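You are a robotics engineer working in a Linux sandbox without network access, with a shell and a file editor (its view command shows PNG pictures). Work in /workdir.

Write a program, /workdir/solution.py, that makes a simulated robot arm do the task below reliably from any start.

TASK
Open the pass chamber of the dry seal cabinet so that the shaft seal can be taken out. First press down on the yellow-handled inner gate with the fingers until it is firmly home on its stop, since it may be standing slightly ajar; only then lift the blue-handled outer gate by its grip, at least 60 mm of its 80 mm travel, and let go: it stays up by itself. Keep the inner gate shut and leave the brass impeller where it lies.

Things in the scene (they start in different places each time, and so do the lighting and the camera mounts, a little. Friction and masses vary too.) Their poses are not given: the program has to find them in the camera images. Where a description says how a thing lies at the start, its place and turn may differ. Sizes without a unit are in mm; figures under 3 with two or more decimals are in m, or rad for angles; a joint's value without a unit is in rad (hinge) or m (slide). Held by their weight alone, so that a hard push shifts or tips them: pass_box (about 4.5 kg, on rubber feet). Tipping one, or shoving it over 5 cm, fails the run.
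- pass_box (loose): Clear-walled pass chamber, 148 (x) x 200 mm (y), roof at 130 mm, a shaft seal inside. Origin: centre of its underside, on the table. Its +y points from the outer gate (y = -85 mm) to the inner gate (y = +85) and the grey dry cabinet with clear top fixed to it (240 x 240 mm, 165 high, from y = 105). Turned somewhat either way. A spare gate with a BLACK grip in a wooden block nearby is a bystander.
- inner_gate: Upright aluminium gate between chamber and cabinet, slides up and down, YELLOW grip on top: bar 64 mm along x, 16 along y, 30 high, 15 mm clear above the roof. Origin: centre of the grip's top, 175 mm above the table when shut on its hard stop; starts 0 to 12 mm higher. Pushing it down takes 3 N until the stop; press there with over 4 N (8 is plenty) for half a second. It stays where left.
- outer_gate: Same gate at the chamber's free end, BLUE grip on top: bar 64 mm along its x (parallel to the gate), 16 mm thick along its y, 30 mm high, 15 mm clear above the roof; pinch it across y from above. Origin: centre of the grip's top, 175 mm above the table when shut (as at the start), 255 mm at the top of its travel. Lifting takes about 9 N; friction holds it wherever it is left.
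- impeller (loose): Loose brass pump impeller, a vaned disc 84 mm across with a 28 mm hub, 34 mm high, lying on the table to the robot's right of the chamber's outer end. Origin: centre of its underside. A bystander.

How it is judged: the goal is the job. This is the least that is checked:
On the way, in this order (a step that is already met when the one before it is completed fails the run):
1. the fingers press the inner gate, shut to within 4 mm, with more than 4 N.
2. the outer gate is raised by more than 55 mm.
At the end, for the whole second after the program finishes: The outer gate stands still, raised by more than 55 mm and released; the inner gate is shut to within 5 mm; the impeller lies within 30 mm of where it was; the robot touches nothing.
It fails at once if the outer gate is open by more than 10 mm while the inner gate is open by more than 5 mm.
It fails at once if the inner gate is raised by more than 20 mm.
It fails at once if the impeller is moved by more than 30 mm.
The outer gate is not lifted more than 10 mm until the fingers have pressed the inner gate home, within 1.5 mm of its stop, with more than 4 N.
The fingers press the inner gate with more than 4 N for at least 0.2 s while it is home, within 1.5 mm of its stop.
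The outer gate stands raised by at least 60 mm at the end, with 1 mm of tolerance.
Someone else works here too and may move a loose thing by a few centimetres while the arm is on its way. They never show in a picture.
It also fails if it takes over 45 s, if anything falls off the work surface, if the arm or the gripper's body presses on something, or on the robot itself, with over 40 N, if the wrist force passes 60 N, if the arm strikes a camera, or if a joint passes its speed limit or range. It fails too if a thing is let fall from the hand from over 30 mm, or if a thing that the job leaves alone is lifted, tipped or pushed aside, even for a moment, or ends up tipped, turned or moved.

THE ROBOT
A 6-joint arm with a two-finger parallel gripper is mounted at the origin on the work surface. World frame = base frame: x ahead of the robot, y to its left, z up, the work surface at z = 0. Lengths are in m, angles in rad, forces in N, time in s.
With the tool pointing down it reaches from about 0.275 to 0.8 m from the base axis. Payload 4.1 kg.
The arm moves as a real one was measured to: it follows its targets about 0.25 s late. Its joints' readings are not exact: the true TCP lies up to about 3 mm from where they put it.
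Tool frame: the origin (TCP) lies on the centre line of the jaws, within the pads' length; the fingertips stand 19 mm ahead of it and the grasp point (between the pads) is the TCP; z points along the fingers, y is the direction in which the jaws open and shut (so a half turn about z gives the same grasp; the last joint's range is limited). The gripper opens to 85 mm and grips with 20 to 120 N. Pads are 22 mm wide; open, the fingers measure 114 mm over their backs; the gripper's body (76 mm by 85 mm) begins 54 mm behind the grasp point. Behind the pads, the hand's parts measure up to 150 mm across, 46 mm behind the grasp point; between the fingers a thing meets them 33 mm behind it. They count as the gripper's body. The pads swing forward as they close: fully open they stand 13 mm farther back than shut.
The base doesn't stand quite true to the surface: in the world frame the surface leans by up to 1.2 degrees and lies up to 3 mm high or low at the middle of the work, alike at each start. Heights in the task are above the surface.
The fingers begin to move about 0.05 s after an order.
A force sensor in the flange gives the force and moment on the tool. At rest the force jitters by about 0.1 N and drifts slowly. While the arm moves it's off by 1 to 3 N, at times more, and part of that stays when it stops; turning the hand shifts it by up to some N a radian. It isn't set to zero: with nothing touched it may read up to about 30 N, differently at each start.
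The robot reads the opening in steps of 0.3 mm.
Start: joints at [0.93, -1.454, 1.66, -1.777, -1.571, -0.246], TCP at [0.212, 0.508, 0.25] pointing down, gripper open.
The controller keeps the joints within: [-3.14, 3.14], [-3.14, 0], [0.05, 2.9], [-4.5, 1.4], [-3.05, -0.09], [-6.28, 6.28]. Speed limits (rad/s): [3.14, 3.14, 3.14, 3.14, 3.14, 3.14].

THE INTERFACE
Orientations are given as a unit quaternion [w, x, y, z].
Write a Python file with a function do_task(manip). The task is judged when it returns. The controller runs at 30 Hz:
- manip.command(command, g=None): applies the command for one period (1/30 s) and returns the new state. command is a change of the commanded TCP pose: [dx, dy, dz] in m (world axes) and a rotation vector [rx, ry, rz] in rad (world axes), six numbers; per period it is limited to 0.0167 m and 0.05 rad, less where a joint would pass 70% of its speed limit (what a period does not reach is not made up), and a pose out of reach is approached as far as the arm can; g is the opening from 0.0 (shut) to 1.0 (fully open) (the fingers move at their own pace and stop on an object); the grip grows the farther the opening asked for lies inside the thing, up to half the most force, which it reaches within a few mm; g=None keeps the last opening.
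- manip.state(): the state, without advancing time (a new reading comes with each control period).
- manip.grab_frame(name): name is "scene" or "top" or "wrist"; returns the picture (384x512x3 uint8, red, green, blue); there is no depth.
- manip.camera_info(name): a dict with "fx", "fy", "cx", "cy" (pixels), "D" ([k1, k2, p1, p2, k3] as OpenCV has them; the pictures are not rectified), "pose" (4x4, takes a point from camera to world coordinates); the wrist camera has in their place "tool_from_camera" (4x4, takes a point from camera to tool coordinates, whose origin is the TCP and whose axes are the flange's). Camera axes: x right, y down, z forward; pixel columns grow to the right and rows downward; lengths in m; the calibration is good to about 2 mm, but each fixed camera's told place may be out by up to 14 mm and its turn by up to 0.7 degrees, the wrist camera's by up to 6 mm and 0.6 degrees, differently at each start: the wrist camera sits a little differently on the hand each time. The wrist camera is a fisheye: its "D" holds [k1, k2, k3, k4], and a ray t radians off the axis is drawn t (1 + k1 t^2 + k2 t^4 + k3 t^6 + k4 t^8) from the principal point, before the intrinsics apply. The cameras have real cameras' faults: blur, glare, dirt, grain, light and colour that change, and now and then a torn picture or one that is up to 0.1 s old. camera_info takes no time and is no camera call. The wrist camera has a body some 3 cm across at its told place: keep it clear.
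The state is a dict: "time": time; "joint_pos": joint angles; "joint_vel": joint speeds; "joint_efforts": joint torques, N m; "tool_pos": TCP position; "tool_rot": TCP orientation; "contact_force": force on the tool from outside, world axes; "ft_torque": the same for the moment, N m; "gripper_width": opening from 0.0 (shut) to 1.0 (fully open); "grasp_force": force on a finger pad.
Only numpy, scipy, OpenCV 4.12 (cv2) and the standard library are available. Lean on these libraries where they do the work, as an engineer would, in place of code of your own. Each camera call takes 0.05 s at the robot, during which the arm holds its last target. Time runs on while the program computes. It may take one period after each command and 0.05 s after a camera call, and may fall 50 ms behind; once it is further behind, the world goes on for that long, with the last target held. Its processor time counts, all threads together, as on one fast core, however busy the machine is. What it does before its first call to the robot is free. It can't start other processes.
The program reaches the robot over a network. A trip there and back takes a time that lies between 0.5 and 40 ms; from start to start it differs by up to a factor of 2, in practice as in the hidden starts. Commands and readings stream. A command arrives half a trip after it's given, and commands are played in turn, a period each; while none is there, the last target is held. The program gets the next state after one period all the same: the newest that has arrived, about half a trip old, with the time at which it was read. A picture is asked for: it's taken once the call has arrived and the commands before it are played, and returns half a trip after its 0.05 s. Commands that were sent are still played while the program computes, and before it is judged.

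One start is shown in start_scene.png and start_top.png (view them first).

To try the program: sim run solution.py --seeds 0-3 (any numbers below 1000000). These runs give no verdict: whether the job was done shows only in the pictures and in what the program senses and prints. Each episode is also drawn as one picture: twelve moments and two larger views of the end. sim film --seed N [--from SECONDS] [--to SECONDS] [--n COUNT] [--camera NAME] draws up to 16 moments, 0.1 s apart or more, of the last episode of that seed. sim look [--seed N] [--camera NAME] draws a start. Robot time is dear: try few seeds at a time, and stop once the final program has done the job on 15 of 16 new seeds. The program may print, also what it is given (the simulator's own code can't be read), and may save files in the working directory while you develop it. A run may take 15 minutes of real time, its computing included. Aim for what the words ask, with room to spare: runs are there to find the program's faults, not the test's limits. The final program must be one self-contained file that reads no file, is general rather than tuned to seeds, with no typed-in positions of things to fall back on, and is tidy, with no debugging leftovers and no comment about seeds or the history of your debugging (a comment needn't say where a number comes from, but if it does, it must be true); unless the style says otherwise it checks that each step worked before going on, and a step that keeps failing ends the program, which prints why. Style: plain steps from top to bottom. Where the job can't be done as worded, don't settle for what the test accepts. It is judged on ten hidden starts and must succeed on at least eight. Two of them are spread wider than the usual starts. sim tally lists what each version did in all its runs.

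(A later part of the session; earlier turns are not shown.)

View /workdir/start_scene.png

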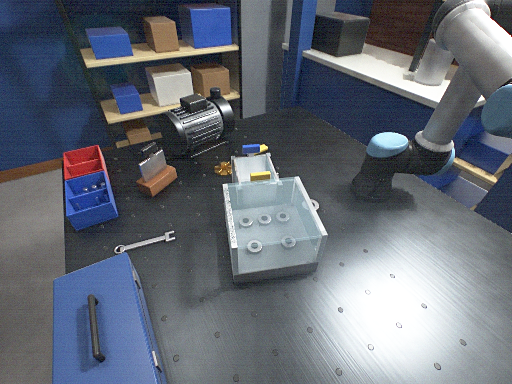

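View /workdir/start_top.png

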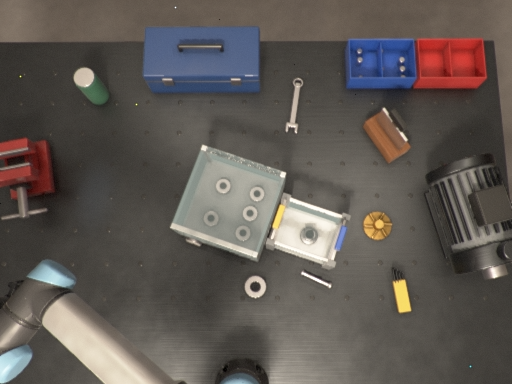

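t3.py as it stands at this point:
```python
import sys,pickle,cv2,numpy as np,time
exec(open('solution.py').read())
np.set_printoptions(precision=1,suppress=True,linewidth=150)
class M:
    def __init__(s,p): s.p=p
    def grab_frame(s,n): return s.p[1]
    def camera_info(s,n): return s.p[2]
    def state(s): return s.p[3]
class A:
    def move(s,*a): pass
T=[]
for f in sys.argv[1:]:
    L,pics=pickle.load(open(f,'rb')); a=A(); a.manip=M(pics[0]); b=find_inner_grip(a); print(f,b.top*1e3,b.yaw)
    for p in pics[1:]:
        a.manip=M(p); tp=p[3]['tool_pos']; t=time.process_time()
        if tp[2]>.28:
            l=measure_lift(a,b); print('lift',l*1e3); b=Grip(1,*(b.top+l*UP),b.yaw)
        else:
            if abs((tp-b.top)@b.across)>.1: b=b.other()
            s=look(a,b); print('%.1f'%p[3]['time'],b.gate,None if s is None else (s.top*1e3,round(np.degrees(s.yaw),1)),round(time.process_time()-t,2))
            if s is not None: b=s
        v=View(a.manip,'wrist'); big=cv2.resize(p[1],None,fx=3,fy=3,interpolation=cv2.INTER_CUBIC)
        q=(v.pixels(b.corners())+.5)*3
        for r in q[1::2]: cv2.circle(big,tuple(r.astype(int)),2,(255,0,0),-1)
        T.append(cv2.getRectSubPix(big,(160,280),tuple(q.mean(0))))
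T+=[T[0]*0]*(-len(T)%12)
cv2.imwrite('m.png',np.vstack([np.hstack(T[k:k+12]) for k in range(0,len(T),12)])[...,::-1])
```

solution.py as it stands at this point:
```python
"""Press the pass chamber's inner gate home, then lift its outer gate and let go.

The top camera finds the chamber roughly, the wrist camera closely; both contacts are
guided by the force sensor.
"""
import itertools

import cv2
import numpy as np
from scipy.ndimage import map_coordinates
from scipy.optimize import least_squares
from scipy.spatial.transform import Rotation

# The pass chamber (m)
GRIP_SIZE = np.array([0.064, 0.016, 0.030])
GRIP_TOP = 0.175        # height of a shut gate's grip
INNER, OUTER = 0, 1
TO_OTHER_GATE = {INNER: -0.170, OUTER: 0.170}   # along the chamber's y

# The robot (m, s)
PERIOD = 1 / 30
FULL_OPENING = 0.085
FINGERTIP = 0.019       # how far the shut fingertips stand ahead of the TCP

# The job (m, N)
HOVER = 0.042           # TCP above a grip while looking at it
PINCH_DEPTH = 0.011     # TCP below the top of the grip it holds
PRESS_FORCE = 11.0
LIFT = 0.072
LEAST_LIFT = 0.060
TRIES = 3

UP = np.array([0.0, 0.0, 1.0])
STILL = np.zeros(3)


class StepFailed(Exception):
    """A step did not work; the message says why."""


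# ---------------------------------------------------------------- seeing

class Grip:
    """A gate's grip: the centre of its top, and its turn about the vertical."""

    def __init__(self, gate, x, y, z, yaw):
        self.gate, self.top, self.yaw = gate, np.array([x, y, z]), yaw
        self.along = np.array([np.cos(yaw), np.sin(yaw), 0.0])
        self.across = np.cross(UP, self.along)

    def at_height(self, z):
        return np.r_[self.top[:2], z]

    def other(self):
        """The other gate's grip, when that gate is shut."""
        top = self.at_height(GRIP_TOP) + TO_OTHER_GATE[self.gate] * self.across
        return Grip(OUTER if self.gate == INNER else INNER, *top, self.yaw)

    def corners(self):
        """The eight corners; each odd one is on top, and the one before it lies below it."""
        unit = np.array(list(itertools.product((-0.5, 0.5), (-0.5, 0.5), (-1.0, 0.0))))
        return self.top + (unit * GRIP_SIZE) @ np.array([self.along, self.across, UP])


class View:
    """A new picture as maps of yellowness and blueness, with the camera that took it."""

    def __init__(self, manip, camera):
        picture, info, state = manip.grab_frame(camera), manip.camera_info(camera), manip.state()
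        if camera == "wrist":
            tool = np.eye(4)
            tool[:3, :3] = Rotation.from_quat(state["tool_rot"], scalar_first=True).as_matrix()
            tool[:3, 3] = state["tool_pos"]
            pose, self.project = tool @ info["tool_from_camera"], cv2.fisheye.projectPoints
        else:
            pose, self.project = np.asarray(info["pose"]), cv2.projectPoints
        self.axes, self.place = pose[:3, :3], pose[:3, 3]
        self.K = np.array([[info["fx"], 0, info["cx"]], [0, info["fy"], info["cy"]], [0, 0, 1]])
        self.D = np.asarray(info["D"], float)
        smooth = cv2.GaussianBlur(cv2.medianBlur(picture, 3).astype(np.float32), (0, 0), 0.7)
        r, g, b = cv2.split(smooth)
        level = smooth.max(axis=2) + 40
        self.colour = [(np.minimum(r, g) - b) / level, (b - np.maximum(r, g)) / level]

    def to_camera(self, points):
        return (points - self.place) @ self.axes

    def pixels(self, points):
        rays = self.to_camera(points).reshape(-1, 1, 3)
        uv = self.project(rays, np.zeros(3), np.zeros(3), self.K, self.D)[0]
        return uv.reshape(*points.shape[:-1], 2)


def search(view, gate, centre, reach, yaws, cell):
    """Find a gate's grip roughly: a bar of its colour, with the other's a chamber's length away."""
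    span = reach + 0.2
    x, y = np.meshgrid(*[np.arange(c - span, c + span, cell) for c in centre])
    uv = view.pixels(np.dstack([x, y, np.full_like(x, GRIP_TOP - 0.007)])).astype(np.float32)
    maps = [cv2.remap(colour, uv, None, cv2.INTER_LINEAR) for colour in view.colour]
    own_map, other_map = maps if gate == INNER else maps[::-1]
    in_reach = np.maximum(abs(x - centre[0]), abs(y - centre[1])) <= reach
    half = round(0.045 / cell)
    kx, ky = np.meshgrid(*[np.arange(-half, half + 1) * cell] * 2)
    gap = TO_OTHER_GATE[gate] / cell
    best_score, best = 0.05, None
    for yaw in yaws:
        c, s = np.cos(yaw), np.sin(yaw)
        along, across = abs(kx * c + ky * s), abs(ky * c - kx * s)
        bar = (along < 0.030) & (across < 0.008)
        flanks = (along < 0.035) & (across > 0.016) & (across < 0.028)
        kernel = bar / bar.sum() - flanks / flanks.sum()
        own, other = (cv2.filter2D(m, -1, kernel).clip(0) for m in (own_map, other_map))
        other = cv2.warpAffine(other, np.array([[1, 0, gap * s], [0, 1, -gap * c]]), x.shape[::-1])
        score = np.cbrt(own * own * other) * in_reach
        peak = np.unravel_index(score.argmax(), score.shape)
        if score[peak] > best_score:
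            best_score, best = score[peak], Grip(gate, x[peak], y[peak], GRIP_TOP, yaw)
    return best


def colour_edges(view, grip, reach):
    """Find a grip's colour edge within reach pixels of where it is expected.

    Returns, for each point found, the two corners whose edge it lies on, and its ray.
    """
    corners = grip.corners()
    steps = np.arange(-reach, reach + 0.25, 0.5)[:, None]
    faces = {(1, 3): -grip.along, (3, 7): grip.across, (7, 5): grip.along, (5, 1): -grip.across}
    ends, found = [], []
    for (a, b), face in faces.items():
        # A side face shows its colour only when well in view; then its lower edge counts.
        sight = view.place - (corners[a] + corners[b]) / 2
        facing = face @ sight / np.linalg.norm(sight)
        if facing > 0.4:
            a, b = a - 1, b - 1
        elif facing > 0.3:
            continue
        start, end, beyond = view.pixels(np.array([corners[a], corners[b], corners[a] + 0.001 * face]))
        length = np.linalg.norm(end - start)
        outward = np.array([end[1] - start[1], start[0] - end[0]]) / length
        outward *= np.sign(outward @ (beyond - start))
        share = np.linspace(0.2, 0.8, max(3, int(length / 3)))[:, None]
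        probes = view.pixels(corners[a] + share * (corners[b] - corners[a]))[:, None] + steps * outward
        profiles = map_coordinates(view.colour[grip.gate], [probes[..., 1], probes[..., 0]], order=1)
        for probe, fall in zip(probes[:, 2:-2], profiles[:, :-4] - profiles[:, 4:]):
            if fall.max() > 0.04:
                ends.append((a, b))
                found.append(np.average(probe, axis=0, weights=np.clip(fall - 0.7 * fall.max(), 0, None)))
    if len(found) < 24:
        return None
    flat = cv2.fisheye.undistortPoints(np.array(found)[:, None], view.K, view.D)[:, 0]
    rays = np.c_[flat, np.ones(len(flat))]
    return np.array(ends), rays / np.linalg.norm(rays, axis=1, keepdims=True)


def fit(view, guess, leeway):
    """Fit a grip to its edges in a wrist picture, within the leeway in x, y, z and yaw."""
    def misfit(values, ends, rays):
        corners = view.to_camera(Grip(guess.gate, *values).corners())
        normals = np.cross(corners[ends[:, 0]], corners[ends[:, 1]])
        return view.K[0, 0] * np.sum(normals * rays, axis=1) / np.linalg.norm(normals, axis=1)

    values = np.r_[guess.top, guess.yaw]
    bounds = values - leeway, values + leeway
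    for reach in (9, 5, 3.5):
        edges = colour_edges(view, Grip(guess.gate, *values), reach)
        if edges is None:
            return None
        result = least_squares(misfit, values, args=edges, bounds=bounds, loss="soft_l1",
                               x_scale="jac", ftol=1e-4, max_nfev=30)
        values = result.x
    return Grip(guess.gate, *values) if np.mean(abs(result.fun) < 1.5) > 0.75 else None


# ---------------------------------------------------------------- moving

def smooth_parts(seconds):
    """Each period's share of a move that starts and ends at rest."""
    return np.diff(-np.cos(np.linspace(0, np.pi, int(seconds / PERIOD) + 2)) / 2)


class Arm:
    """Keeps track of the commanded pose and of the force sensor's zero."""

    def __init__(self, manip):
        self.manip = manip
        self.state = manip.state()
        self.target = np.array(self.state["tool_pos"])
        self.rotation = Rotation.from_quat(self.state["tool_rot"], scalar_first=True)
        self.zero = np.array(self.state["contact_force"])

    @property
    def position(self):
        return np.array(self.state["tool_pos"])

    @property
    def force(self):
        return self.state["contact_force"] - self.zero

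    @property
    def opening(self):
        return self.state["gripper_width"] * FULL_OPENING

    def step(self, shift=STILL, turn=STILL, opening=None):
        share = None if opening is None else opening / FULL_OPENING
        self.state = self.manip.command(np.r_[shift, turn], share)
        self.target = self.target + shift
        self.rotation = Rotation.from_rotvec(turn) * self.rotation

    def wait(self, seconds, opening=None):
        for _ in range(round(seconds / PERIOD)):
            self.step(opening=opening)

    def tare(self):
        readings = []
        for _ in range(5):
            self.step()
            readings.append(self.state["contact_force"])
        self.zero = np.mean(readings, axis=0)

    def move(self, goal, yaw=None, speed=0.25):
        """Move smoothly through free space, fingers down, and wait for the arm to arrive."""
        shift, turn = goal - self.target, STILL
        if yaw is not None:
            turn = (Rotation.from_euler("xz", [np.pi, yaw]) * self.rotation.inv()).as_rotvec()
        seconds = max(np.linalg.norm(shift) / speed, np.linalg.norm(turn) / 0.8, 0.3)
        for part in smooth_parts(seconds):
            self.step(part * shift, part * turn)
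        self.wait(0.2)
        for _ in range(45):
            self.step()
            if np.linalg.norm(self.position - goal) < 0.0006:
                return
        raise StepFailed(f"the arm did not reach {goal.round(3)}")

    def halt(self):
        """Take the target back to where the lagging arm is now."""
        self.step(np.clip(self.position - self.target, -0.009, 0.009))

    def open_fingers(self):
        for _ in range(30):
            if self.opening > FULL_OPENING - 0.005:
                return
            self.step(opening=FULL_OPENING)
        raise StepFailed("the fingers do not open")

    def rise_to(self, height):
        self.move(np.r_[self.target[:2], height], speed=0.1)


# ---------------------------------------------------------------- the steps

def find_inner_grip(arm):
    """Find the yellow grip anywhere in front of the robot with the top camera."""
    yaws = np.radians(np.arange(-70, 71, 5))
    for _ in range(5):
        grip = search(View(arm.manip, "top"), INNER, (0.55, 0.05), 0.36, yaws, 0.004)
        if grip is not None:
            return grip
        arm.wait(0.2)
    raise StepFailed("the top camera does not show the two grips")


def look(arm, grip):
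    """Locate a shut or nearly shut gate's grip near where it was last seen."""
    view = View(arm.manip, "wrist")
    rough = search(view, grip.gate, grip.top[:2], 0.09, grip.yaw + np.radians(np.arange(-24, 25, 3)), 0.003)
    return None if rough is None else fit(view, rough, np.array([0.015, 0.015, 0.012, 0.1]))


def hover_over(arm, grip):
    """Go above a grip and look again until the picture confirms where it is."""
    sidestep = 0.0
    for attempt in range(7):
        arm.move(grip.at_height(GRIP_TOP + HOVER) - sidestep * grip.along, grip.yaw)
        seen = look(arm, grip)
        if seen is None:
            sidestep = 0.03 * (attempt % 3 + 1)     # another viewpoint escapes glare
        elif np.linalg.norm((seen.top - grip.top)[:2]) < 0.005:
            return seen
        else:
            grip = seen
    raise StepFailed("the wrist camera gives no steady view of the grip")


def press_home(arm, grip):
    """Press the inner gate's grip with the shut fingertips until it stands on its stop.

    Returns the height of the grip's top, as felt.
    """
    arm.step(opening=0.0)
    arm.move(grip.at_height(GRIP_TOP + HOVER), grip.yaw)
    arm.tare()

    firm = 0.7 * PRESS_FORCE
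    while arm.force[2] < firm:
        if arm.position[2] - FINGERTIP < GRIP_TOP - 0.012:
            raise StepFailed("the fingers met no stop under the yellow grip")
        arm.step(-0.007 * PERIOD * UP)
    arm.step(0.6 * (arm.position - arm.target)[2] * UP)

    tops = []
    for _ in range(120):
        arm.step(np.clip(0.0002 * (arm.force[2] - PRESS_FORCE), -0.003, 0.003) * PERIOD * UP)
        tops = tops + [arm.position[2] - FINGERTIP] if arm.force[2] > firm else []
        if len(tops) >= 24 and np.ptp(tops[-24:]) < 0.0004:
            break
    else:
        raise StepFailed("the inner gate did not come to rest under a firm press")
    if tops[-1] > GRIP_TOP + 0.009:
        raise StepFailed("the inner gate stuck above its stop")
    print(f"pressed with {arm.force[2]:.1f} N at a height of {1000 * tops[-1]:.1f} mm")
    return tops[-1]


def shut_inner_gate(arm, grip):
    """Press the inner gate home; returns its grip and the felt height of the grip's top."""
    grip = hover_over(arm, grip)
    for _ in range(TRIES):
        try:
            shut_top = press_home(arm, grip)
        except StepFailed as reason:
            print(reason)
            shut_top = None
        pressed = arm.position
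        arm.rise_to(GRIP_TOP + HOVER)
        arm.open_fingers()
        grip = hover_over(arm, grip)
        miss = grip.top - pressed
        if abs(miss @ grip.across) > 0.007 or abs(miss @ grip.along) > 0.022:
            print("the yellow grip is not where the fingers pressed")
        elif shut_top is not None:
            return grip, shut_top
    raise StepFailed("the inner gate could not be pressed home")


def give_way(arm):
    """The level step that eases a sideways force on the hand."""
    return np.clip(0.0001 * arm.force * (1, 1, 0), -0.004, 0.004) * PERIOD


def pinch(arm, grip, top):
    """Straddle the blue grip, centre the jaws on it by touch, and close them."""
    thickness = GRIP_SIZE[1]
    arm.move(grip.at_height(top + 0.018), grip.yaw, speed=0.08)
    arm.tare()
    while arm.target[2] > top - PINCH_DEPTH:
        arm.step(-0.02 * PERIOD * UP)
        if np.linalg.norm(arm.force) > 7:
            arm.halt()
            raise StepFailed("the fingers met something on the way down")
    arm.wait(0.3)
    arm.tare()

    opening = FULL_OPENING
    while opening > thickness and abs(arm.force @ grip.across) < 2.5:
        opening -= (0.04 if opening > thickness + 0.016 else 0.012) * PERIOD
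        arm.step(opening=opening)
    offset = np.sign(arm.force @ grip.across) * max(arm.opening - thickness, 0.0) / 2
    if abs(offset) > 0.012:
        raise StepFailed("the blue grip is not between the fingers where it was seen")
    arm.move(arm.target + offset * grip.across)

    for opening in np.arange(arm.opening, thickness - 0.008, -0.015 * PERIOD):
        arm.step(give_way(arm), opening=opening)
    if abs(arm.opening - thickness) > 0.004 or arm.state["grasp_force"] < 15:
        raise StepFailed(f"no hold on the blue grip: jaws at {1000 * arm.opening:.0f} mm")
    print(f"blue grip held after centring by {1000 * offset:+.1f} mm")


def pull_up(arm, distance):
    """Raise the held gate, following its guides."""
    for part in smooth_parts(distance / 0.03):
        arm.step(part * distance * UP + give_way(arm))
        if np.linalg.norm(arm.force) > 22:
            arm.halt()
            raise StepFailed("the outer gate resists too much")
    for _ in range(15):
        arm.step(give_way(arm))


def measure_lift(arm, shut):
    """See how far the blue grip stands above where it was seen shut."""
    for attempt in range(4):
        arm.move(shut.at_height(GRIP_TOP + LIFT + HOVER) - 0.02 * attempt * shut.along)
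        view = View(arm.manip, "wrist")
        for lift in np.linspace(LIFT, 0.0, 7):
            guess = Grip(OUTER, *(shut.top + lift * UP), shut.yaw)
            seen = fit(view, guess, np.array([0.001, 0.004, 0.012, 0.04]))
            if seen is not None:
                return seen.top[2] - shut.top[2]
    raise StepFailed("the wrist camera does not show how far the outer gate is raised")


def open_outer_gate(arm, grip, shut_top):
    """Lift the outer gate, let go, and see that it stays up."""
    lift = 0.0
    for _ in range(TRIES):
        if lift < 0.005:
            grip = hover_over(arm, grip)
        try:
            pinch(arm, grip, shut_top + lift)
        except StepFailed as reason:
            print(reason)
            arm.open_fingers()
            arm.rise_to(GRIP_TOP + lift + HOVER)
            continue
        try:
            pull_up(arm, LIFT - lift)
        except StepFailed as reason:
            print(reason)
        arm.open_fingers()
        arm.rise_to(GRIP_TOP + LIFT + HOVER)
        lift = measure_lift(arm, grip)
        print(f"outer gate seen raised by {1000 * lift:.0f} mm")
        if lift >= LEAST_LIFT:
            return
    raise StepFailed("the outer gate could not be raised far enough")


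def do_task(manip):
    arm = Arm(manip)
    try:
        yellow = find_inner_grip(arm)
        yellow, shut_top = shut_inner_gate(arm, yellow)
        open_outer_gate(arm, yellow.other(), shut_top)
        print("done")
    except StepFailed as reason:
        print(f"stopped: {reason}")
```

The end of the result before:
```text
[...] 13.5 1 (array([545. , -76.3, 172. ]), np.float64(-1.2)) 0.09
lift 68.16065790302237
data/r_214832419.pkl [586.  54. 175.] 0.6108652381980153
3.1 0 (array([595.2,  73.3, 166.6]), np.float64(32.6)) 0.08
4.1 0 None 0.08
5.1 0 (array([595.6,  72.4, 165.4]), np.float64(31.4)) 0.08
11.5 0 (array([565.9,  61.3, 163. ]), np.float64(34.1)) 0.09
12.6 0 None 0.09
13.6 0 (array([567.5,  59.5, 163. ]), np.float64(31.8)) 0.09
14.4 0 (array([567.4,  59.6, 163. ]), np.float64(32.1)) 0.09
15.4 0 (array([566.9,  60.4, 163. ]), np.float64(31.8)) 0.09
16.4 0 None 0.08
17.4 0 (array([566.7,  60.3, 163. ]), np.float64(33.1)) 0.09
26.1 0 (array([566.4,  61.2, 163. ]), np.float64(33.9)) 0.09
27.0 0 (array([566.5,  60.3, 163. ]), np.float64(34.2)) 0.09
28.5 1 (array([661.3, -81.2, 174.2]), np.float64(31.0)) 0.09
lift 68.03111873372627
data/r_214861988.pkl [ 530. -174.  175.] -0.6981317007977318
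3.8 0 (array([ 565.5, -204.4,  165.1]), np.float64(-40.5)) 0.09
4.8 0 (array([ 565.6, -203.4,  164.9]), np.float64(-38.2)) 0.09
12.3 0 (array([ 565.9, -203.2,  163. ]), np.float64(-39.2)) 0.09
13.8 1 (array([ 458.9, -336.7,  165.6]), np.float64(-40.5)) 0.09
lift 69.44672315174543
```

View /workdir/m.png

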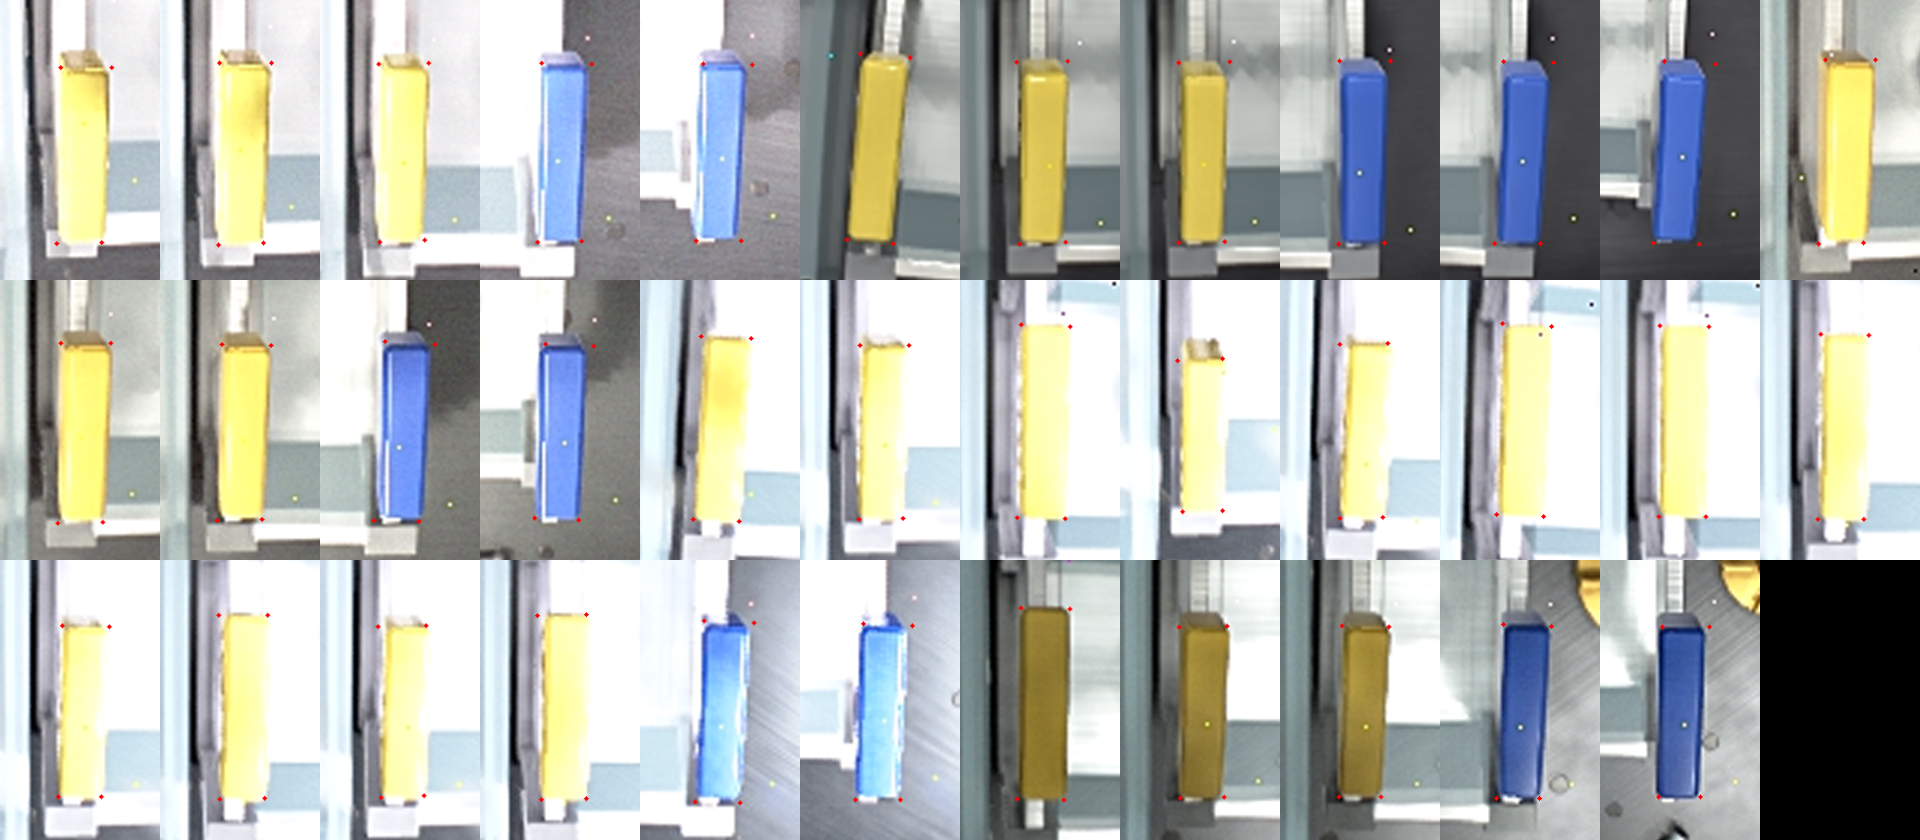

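```bash
cd /workdir; python3 - <<'E'
s=open('solution.py').read()
def rep(a,b):
    global s
    assert s.count(a)==1,a
    s=s.replace(a,b)
rep('''def search(view, gate, centre, reach, yaws, cell):
    """Find a gate's grip roughly: a bar of its colour, with the other's a chamber's length away."""''','''def search(view, gate, centre, reach, yaws, cell, other_floor=0.0):
    """Find a gate's grip roughly: a bar of its colour, with the other's a chamber's length away.

    The other grip scores at least other_floor, which lets it be lost in glare.
    """''')
rep("np.cbrt(own * own * other)","np.cbrt(own * own * np.maximum(other, other_floor))")
rep('''    rough = search(view, grip.gate, grip.top[:2], 0.09, grip.yaw + np.radians(np.arange(-24, 25, 3)), 0.003)
''','''    yaws = grip.yaw + np.radians(np.arange(-24, 25, 3))
    rough = search(view, grip.gate, grip.top[:2], 0.09, yaws, 0.003, other_floor=0.03)
''')
open('solution.py','w').write(s)
E
python3 t3.py data/r_214832419.pkl
cat solution.py tail.py > dev.py; sim run dev.py --seeds 134
cat > inj.py <<'E'

def _once(f,d):
    st=[d]
    def g(arm,grip,*a):
        if st: grip=Grip(grip.gate,*(grip.top+st.pop()*grip.across),grip.yaw)
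        return f(arm,grip,*a)
    return g
E
(cat dev.py inj.py; echo 'press_home=_once(press_home,0.025)') > dev2.py; sim run dev2.py --seeds 1
(cat dev.py inj.py; echo 'pinch=_once(pinch,0.026)') > dev3.py; sim run dev3.py --seeds 2
(cat dev.py inj.py; echo 'pinch=_once(pinch,-0.042)') > dev4.py; sim run dev4.py --seeds 3
```

```text
data/r_214832419.pkl [586.  54. 175.] 0.6108652381980153
3.1 0 (array([595.2,  73.3, 166.6]), np.float64(32.6)) 0.09
4.1 0 (array([594.8,  74.2, 166.6]), np.float64(32.3)) 0.09
5.1 0 (array([595.6,  72.4, 165.4]), np.float64(31.4)) 0.09
11.5 0 (array([565.9,  61.3, 163. ]), np.float64(35.2)) 0.09
12.6 0 (array([566.4,  60.9, 163. ]), np.float64(33.8)) 0.09
13.6 0 (array([567.5,  59.5, 163. ]), np.float64(31.8)) 0.09
14.4 0 (array([567.4,  59.6, 163. ]), np.float64(32.1)) 0.08
15.4 0 (array([566.9,  60.4, 163. ]), np.float64(31.9)) 0.09
16.4 0 (array([566.4,  61.3, 163.1]), np.float64(33.7)) 0.09
17.4 0 (array([566.7,  60.3, 163. ]), np.float64(33.1)) 0.08
26.1 0 (array([566.5,  61.2, 163.2]), np.float64(32.8)) 0.09
27.0 0 (array([566.6,  60.3, 163. ]), np.float64(32.5)) 0.09
28.5 1 (array([661.3, -81.2, 174.3]), np.float64(31.1)) 0.09
lift 67.95234705455269
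seed 134: ran (35.91 s, 0.82 s of it while the program computed)
  peaks (forces smoothed over 0.04 s; joint_speed as a share of its limit): {'wrist_N': 16.3, 'joint_speed': 0.25}; upsets: ['pass_box was moved 31 mm at 6.3 s']
  printed:
      fit [595.4  73.1 167.8 571.4]
      fit [595.4  74.4 168.4 566.7]
    pressed with 10.0 N at a height of 170.5 mm
      fit [569.6  63.8 169.1 601.3]
      fit [566.5  61.2 165.7 579.9]
    the yellow grip is not where the fingers pressed
    pressed with 10.1 N at a height of 171.0 mm
      fit [567.   61.5 166.  552.5]
      fit [660.8 -81.5 173.3 561.7]
    blue grip held after centring by -3.5 mm
      fit [660.9 -80.4 241.  558.5]
    outer gate seen raised by 68 mm
    done
    /workdir/data/r_215091749.pkl
seed 134 drawn, picture: /workdir/pics/film_10_134.png
1 run
seed 1: ran (35.68 s, 0.78 s of it while the program computed)
  peaks (forces smoothed over 0.04 s; joint_speed as a share of its limit): {'wrist_N': 13.8, 'joint_speed': 0.24}
  printed:
      fit [623.9  13.4 185.4  43.7]
      fit [619.5  11.4 178.3  53.3]
    the fingers met no stop under the yellow grip
      fit [618.8  10.8 176.6  42.6]
    the yellow grip is not where the fingers pressed
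    pressed with 10.1 N at a height of 171.3 mm
      fit [618.3  10.8 172.3  51.1]
      fit [ 628.4 -160.2  172.4   36.2]
    blue grip held after centring by -3.9 mm
      fit [ 629.4 -158.3  245.3   49.8]
    outer gate seen raised by 73 mm
    done
    /workdir/data/r_215131020.pkl
seed 1 drawn, picture: /workdir/pics/film_11_1.png
1 run
seed 2: ran (32.56 s, 0.75 s of it while the program computed)
  peaks (forces smoothed over 0.04 s; joint_speed as a share of its limit): {'wrist_N': 16.65, 'joint_speed': 0.27}
  printed:
      fit [ 529.6  -24.2  184.2 -188.9]
      fit [ 526.2  -24.8  179.7 -177.3]
    pressed with 10.3 N at a height of 172.5 mm
      fit [ 526.6  -25.1  172.9 -165.5]
      fit [ 496.6 -194.3  170.4 -195.2]
    the blue grip is not between the fingers where it was seen
      fit [ 496.7 -194.   170.9 -196.8]
    blue grip held after centring by +0.9 mm
      fit [ 497.4 -192.7  242.8 -173.9]
    outer gate seen raised by 72 mm
    done
    /workdir/data/r_215167101.pkl
seed 2 drawn, picture: /workdir/pics/film_12_2.png
1 run
seed 3: ran (30.85 s, 0.83 s of it while the program computed)
  peaks (forces smoothed over 0.04 s; joint_speed as a share of its limit): {'wrist_N': 33.26, 'joint_speed': 0.29}; upsets: ['pass_box was moved 25 mm at 2.2 s']
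  printed:
      fit [464.2  45.7 183.8 355.8]
      fit [464.2  49.3 185.6 346.7]
    pressed with 9.8 N at a height of 171.9 mm
      fit [464.5  49.9 185.2 344.6]
      fit [ 523.2 -110.8  186.5  325.6]
    the fingers met something on the way down
      fit [ 523.2 -111.   185.6  335.4]
    blue grip held after centring by -0.9 mm
      fit [ 523.9 -109.9  258.2  338. ]
    outer gate seen raised by 73 mm
    done
    /workdir/data/r_215200661.pkl
seed 3 drawn, picture: /workdir/pics/film_13_3.png
1 run
```

```bash
cd /workdir; sed -i 's/\[0.015, 0.015, 0.012, 0.1\]/[0.015, 0.015, 0.018, 0.1]/' solution.py; cat solution.py; sim run solution.py --seeds 1000-1007
```

```text
"""Press the pass chamber's inner gate home, then lift its outer gate and let go.

The top camera finds the chamber roughly, the wrist camera closely; both contacts are
guided by the force sensor.
"""
import itertools

import cv2
import numpy as np
from scipy.ndimage import map_coordinates
from scipy.optimize import least_squares
from scipy.spatial.transform import Rotation

# The pass chamber (m)
GRIP_SIZE = np.array([0.064, 0.016, 0.030])
GRIP_TOP = 0.175        # height of a shut gate's grip
INNER, OUTER = 0, 1
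TO_OTHER_GATE = {INNER: -0.170, OUTER: 0.170}   # along the chamber's y

# The robot (m, s)
PERIOD = 1 / 30
FULL_OPENING = 0.085
FINGERTIP = 0.019       # how far the shut fingertips stand ahead of the TCP

# The job (m, N)
HOVER = 0.042           # TCP above a grip while looking at it
PINCH_DEPTH = 0.011     # TCP below the top of the grip it holds
PRESS_FORCE = 11.0
LIFT = 0.072
LEAST_LIFT = 0.060
TRIES = 3

UP = np.array([0.0, 0.0, 1.0])
STILL = np.zeros(3)


class StepFailed(Exception):
    """A step did not work; the message says why."""


# ---------------------------------------------------------------- seeing

class Grip:
    """A gate's grip: the centre of its top, and its turn about the vertical."""

    def __init__(self, gate, x, y, z, yaw):
        self.gate, self.top, self.yaw = gate, np.array([x, y, z]), yaw
        self.along = np.array([np.cos(yaw), np.sin(yaw), 0.0])
        self.across = np.cross(UP, self.along)

    def at_height(self, z):
        return np.r_[self.top[:2], z]

    def other(self):
        """The other gate's grip, when that gate is shut."""
        top = self.at_height(GRIP_TOP) + TO_OTHER_GATE[self.gate] * self.across
        return Grip(OUTER if self.gate == INNER else INNER, *top, self.yaw)

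    def corners(self):
        """The eight corners; each odd one is on top, and the one before it lies below it."""
        unit = np.array(list(itertools.product((-0.5, 0.5), (-0.5, 0.5), (-1.0, 0.0))))
        return self.top + (unit * GRIP_SIZE) @ np.array([self.along, self.across, UP])


class View:
    """A new picture as maps of yellowness and blueness, with the camera that took it."""

    def __init__(self, manip, camera):
        picture, info, state = manip.grab_frame(camera), manip.camera_info(camera), manip.state()
        if camera == "wrist":
            tool = np.eye(4)
            tool[:3, :3] = Rotation.from_quat(state["tool_rot"], scalar_first=True).as_matrix()
            tool[:3, 3] = state["tool_pos"]
            pose, self.project = tool @ info["tool_from_camera"], cv2.fisheye.projectPoints
        else:
            pose, self.project = np.asarray(info["pose"]), cv2.projectPoints
        self.axes, self.place = pose[:3, :3], pose[:3, 3]
        self.K = np.array([[info["fx"], 0, info["cx"]], [0, info["fy"], info["cy"]], [0, 0, 1]])
        self.D = np.asarray(info["D"], float)
        smooth = cv2.GaussianBlur(cv2.medianBlur(picture, 3).astype(np.float32), (0, 0), 0.7)
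        r, g, b = cv2.split(smooth)
        level = smooth.max(axis=2) + 40
        self.colour = [(np.minimum(r, g) - b) / level, (b - np.maximum(r, g)) / level]

    def to_camera(self, points):
        return (points - self.place) @ self.axes

    def pixels(self, points):
        rays = self.to_camera(points).reshape(-1, 1, 3)
        uv = self.project(rays, np.zeros(3), np.zeros(3), self.K, self.D)[0]
        return uv.reshape(*points.shape[:-1], 2)


def search(view, gate, centre, reach, yaws, cell, other_floor=0.0):
    """Find a gate's grip roughly: a bar of its colour, with the other's a chamber's length away.

    The other grip scores at least other_floor, which lets it be lost in glare.
    """
    span = reach + 0.2
    x, y = np.meshgrid(*[np.arange(c - span, c + span, cell) for c in centre])
    uv = view.pixels(np.dstack([x, y, np.full_like(x, GRIP_TOP - 0.007)])).astype(np.float32)
    maps = [cv2.remap(colour, uv, None, cv2.INTER_LINEAR) for colour in view.colour]
    own_map, other_map = maps if gate == INNER else maps[::-1]
    in_reach = np.maximum(abs(x - centre[0]), abs(y - centre[1])) <= reach
    half = round(0.045 / cell)
    kx, ky = np.meshgrid(*[np.arange(-half, half + 1) * cell] * 2)
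    gap = TO_OTHER_GATE[gate] / cell
    best_score, best = 0.05, None
    for yaw in yaws:
        c, s = np.cos(yaw), np.sin(yaw)
        along, across = abs(kx * c + ky * s), abs(ky * c - kx * s)
        bar = (along < 0.030) & (across < 0.008)
        flanks = (along < 0.035) & (across > 0.016) & (across < 0.028)
        kernel = bar / bar.sum() - flanks / flanks.sum()
        own, other = (cv2.filter2D(m, -1, kernel).clip(0) for m in (own_map, other_map))
        other = cv2.warpAffine(other, np.array([[1, 0, gap * s], [0, 1, -gap * c]]), x.shape[::-1])
        score = np.cbrt(own * own * np.maximum(other, other_floor)) * in_reach
        peak = np.unravel_index(score.argmax(), score.shape)
        if score[peak] > best_score:
            best_score, best = score[peak], Grip(gate, x[peak], y[peak], GRIP_TOP, yaw)
    return best


def colour_edges(view, grip, reach):
    """Find a grip's colour edge within reach pixels of where it is expected.

    Returns, for each point found, the two corners whose edge it lies on, and its ray.
    """
    corners = grip.corners()
    steps = np.arange(-reach, reach + 0.25, 0.5)[:, None]
    faces = {(1, 3): -grip.along, (3, 7): grip.across, (7, 5): grip.along, (5, 1): -grip.across}
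    ends, found = [], []
    for (a, b), face in faces.items():
        # A side face shows its colour only when well in view; then its lower edge counts.
        sight = view.place - (corners[a] + corners[b]) / 2
        facing = face @ sight / np.linalg.norm(sight)
        if facing > 0.4:
            a, b = a - 1, b - 1
        elif facing > 0.3:
            continue
        start, end, beyond = view.pixels(np.array([corners[a], corners[b], corners[a] + 0.001 * face]))
        length = np.linalg.norm(end - start)
        outward = np.array([end[1] - start[1], start[0] - end[0]]) / length
        outward *= np.sign(outward @ (beyond - start))
        share = np.linspace(0.2, 0.8, max(3, int(length / 3)))[:, None]
        probes = view.pixels(corners[a] + share * (corners[b] - corners[a]))[:, None] + steps * outward
        profiles = map_coordinates(view.colour[grip.gate], [probes[..., 1], probes[..., 0]], order=1)
        for probe, fall in zip(probes[:, 2:-2], profiles[:, :-4] - profiles[:, 4:]):
            if fall.max() > 0.04:
                ends.append((a, b))
                found.append(np.average(probe, axis=0, weights=np.clip(fall - 0.7 * fall.max(), 0, None)))
    if len(found) < 24:
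        return None
    flat = cv2.fisheye.undistortPoints(np.array(found)[:, None], view.K, view.D)[:, 0]
    rays = np.c_[flat, np.ones(len(flat))]
    return np.array(ends), rays / np.linalg.norm(rays, axis=1, keepdims=True)


def fit(view, guess, leeway):
    """Fit a grip to its edges in a wrist picture, within the leeway in x, y, z and yaw."""
    def misfit(values, ends, rays):
        corners = view.to_camera(Grip(guess.gate, *values).corners())
        normals = np.cross(corners[ends[:, 0]], corners[ends[:, 1]])
        return view.K[0, 0] * np.sum(normals * rays, axis=1) / np.linalg.norm(normals, axis=1)

    values = np.r_[guess.top, guess.yaw]
    bounds = values - leeway, values + leeway
    for reach in (9, 5, 3.5):
        edges = colour_edges(view, Grip(guess.gate, *values), reach)
        if edges is None:
            return None
        result = least_squares(misfit, values, args=edges, bounds=bounds, loss="soft_l1",
                               x_scale="jac", ftol=1e-4, max_nfev=30)
        values = result.x
    return Grip(guess.gate, *values) if np.mean(abs(result.fun) < 1.5) > 0.75 else None


# ---------------------------------------------------------------- moving

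def smooth_parts(seconds):
    """Each period's share of a move that starts and ends at rest."""
    return np.diff(-np.cos(np.linspace(0, np.pi, int(seconds / PERIOD) + 2)) / 2)


class Arm:
    """Keeps track of the commanded pose and of the force sensor's zero."""

    def __init__(self, manip):
        self.manip = manip
        self.state = manip.state()
        self.target = np.array(self.state["tool_pos"])
        self.rotation = Rotation.from_quat(self.state["tool_rot"], scalar_first=True)
        self.zero = np.array(self.state["contact_force"])

    @property
    def position(self):
        return np.array(self.state["tool_pos"])

    @property
    def force(self):
        return self.state["contact_force"] - self.zero

    @property
    def opening(self):
        return self.state["gripper_width"] * FULL_OPENING

    def step(self, shift=STILL, turn=STILL, opening=None):
        share = None if opening is None else opening / FULL_OPENING
        self.state = self.manip.command(np.r_[shift, turn], share)
        self.target = self.target + shift
        self.rotation = Rotation.from_rotvec(turn) * self.rotation

    def wait(self, seconds, opening=None):
        for _ in range(round(seconds / PERIOD)):
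            self.step(opening=opening)

    def tare(self):
        readings = []
        for _ in range(5):
            self.step()
            readings.append(self.state["contact_force"])
        self.zero = np.mean(readings, axis=0)

    def move(self, goal, yaw=None, speed=0.25):
        """Move smoothly through free space, fingers down, and wait for the arm to arrive."""
        shift, turn = goal - self.target, STILL
        if yaw is not None:
            turn = (Rotation.from_euler("xz", [np.pi, yaw]) * self.rotation.inv()).as_rotvec()
        seconds = max(np.linalg.norm(shift) / speed, np.linalg.norm(turn) / 0.8, 0.3)
        for part in smooth_parts(seconds):
            self.step(part * shift, part * turn)
        self.wait(0.2)
        for _ in range(45):
            self.step()
            if np.linalg.norm(self.position - goal) < 0.0006:
                return
        raise StepFailed(f"the arm did not reach {goal.round(3)}")

    def halt(self):
        """Take the target back to where the lagging arm is now."""
        self.step(np.clip(self.position - self.target, -0.009, 0.009))

    def open_fingers(self):
        for _ in range(30):
            if self.opening > FULL_OPENING - 0.005:
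                return
            self.step(opening=FULL_OPENING)
        raise StepFailed("the fingers do not open")

    def rise_to(self, height):
        self.move(np.r_[self.target[:2], height], speed=0.1)


# ---------------------------------------------------------------- the steps

def find_inner_grip(arm):
    """Find the yellow grip anywhere in front of the robot with the top camera."""
    yaws = np.radians(np.arange(-70, 71, 5))
    for _ in range(5):
        grip = search(View(arm.manip, "top"), INNER, (0.55, 0.05), 0.36, yaws, 0.004)
        if grip is not None:
            return grip
        arm.wait(0.2)
    raise StepFailed("the top camera does not show the two grips")


def look(arm, grip):
    """Locate a shut or nearly shut gate's grip near where it was last seen."""
    view = View(arm.manip, "wrist")
    yaws = grip.yaw + np.radians(np.arange(-24, 25, 3))
    rough = search(view, grip.gate, grip.top[:2], 0.09, yaws, 0.003, other_floor=0.03)
    return None if rough is None else fit(view, rough, np.array([0.015, 0.015, 0.018, 0.1]))


def hover_over(arm, grip):
    """Go above a grip and look again until the picture confirms where it is."""
    sidestep = 0.0
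    for attempt in range(7):
        arm.move(grip.at_height(GRIP_TOP + HOVER) - sidestep * grip.along, grip.yaw)
        seen = look(arm, grip)
        if seen is None:
            sidestep = 0.03 * (attempt % 3 + 1)     # another viewpoint escapes glare
        elif np.linalg.norm((seen.top - grip.top)[:2]) < 0.005:
            return seen
        else:
            grip = seen
    raise StepFailed("the wrist camera gives no steady view of the grip")


def press_home(arm, grip):
    """Press the inner gate's grip with the shut fingertips until it stands on its stop.

    Returns the height of the grip's top, as felt.
    """
    arm.step(opening=0.0)
    arm.move(grip.at_height(GRIP_TOP + HOVER), grip.yaw)
    arm.tare()

    firm = 0.7 * PRESS_FORCE
    while arm.force[2] < firm:
        if arm.position[2] - FINGERTIP < GRIP_TOP - 0.012:
            raise StepFailed("the fingers met no stop under the yellow grip")
        arm.step(-0.007 * PERIOD * UP)
    arm.step(0.6 * (arm.position - arm.target)[2] * UP)

    tops = []
    for _ in range(120):
        arm.step(np.clip(0.0002 * (arm.force[2] - PRESS_FORCE), -0.003, 0.003) * PERIOD * UP)
        tops = tops + [arm.position[2] - FINGERTIP] if arm.force[2] > firm else []
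        if len(tops) >= 24 and np.ptp(tops[-24:]) < 0.0004:
            break
    else:
        raise StepFailed("the inner gate did not come to rest under a firm press")
    if tops[-1] > GRIP_TOP + 0.009:
        raise StepFailed("the inner gate stuck above its stop")
    print(f"pressed with {arm.force[2]:.1f} N at a height of {1000 * tops[-1]:.1f} mm")
    return tops[-1]


def shut_inner_gate(arm, grip):
    """Press the inner gate home; returns its grip and the felt height of the grip's top."""
    grip = hover_over(arm, grip)
    for _ in range(TRIES):
        try:
            shut_top = press_home(arm, grip)
        except StepFailed as reason:
            print(reason)
            shut_top = None
        pressed = arm.position
        arm.rise_to(GRIP_TOP + HOVER)
        arm.open_fingers()
        grip = hover_over(arm, grip)
        miss = grip.top - pressed
        if abs(miss @ grip.across) > 0.007 or abs(miss @ grip.along) > 0.022:
            print("the yellow grip is not where the fingers pressed")
        elif shut_top is not None:
            return grip, shut_top
    raise StepFailed("the inner gate could not be pressed home")


def give_way(arm):
    """The level step that eases a sideways force on the hand."""
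    return np.clip(0.0001 * arm.force * (1, 1, 0), -0.004, 0.004) * PERIOD


def pinch(arm, grip, top):
    """Straddle the blue grip, centre the jaws on it by touch, and close them."""
    thickness = GRIP_SIZE[1]
    arm.move(grip.at_height(top + 0.018), grip.yaw, speed=0.08)
    arm.tare()
    while arm.target[2] > top - PINCH_DEPTH:
        arm.step(-0.02 * PERIOD * UP)
        if np.linalg.norm(arm.force) > 7:
            arm.halt()
            raise StepFailed("the fingers met something on the way down")
    arm.wait(0.3)
    arm.tare()

    opening = FULL_OPENING
    while opening > thickness and abs(arm.force @ grip.across) < 2.5:
        opening -= (0.04 if opening > thickness + 0.016 else 0.012) * PERIOD
        arm.step(opening=opening)
    offset = np.sign(arm.force @ grip.across) * max(arm.opening - thickness, 0.0) / 2
    if abs(offset) > 0.012:
        raise StepFailed("the blue grip is not between the fingers where it was seen")
    arm.move(arm.target + offset * grip.across)

    for opening in np.arange(arm.opening, thickness - 0.008, -0.015 * PERIOD):
        arm.step(give_way(arm), opening=opening)
    if abs(arm.opening - thickness) > 0.004 or arm.state["grasp_force"] < 15:
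        raise StepFailed(f"no hold on the blue grip: jaws at {1000 * arm.opening:.0f} mm")
    print(f"blue grip held after centring by {1000 * offset:+.1f} mm")


def pull_up(arm, distance):
    """Raise the held gate, following its guides."""
    for part in smooth_parts(distance / 0.03):
        arm.step(part * distance * UP + give_way(arm))
        if np.linalg.norm(arm.force) > 22:
            arm.halt()
            raise StepFailed("the outer gate resists too much")
    for _ in range(15):
        arm.step(give_way(arm))


def measure_lift(arm, shut):
    """See how far the blue grip stands above where it was seen shut."""
    for attempt in range(4):
        arm.move(shut.at_height(GRIP_TOP + LIFT + HOVER) - 0.02 * attempt * shut.along)
        view = View(arm.manip, "wrist")
        for lift in np.linspace(LIFT, 0.0, 7):
            guess = Grip(OUTER, *(shut.top + lift * UP), shut.yaw)
            seen = fit(view, guess, np.array([0.001, 0.004, 0.012, 0.04]))
            if seen is not None:
                return seen.top[2] - shut.top[2]
    raise StepFailed("the wrist camera does not show how far the outer gate is raised")


def open_outer_gate(arm, grip, shut_top):
    """Lift the outer gate, let go, and see that it stays up."""
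    lift = 0.0
    for _ in range(TRIES):
        if lift < 0.005:
            grip = hover_over(arm, grip)
        try:
            pinch(arm, grip, shut_top + lift)
        except StepFailed as reason:
            print(reason)
            arm.open_fingers()
            arm.rise_to(GRIP_TOP + lift + HOVER)
            continue
        try:
            pull_up(arm, LIFT - lift)
        except StepFailed as reason:
            print(reason)
        arm.open_fingers()
        arm.rise_to(GRIP_TOP + LIFT + HOVER)
        lift = measure_lift(arm, grip)
        print(f"outer gate seen raised by {1000 * lift:.0f} mm")
        if lift >= LEAST_LIFT:
            return
    raise StepFailed("the outer gate could not be raised far enough")


def do_task(manip):
    arm = Arm(manip)
    try:
        yellow = find_inner_grip(arm)
        yellow, shut_top = shut_inner_gate(arm, yellow)
        open_outer_gate(arm, yellow.other(), shut_top)
        print("done")
    except StepFailed as reason:
        print(f"stopped: {reason}")
seed 1000: ran (27.58 s, 0.78 s of it while the program computed)
  peaks (forces smoothed over 0.04 s; joint_speed as a share of its limit): {'wrist_N': 15.27, 'joint_speed': 0.24}; upsets: ['pass_box was moved 30 mm at 1.9 s']
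  printed:
    pressed with 10.2 N at a height of 169.8 mm
    blue grip held after centring by -0.9 mm
    outer gate seen raised by 72 mm
    done
seed 1001: ran (11.07 s, 0.92 s of it while the program computed)
  peaks (forces smoothed over 0.04 s; joint_speed as a share of its limit): {'wrist_N': 1.17, 'joint_speed': 0.31}
  printed:
    stopped: the wrist camera gives no steady view of the grip
seed 1002: ran (26.69 s, 0.7 s of it while the program computed)
  peaks (forces smoothed over 0.04 s; joint_speed as a share of its limit): {'wrist_N': 17.74, 'joint_speed': 0.31}
  printed:
    pressed with 10.0 N at a height of 173.3 mm
    blue grip held after centring by -0.8 mm
    outer gate seen raised by 72 mm
    done
seed 1003: ran (28.62 s, 0.85 s of it while the program computed)
  peaks (forces smoothed over 0.04 s; joint_speed as a share of its limit): {'wrist_N': 16.57, 'joint_speed': 0.26}; upsets: ['pass_box was moved 34 mm at 2.5 s']
  printed:
    pressed with 10.0 N at a height of 171.5 mm
    blue grip held after centring by +0.6 mm
    outer gate seen raised by 72 mm
    done
seed 1004: ran (26.96 s, 0.72 s of it while the program computed)
  peaks (forces smoothed over 0.04 s; joint_speed as a share of its limit): {'wrist_N': 19.34, 'joint_speed': 0.32}; upsets: ['pass_box was moved 32 mm at 3.1 s']
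  printed:
    pressed with 9.9 N at a height of 175.1 mm
    blue grip held after centring by +0.6 mm
    outer gate seen raised by 73 mm
    done
seed 1005: ran (27.2 s, 0.74 s of it while the program computed)
  peaks (forces smoothed over 0.04 s; joint_speed as a share of its limit): {'wrist_N': 20.54, 'joint_speed': 0.29}
  printed:
    pressed with 9.2 N at a height of 171.2 mm
    blue grip held after centring by +0.1 mm
    outer gate seen raised by 72 mm
    done
seed 1006: ran (26.68 s, 0.7 s of it while the program computed)
  peaks (forces smoothed over 0.04 s; joint_speed as a share of its limit): {'wrist_N': 18.25, 'joint_speed': 0.29}; upsets: ['pass_box was moved 27 mm at 2.8 s']
  printed:
    pressed with 10.0 N at a height of 172.3 mm
    blue grip held after centring by -2.5 mm
    outer gate seen raised by 72 mm
    done
seed 1007: ran (27.67 s, 0.77 s of it while the program computed)
  peaks (forces smoothed over 0.04 s; joint_speed as a share of its limit): {'wrist_N': 14.74, 'joint_speed': 0.22}; upsets: ['pass_box was moved 19 mm at 1.9 s']
  printed:
    pressed with 9.8 N at a height of 168.6 mm
    blue grip held after centring by -3.1 mm
    outer gate seen raised by 73 mm
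    done
seed 1000 drawn, picture: /workdir/pics/film_21_1000.png
seed 1001 drawn, picture: /workdir/pics/film_21_1001.png
seed 1002 drawn, picture: /workdir/pics/film_21_1002.png
seed 1003 drawn, picture: /workdir/pics/film_21_1003.png
seed 1004 drawn, picture: /workdir/pics/film_21_1004.png
seed 1005 drawn, picture: /workdir/pics/film_21_1005.png
seed 1006 drawn, picture: /workdir/pics/film_21_1006.png
seed 1007 drawn, picture: /workdir/pics/film_21_1007.png
8 run
```

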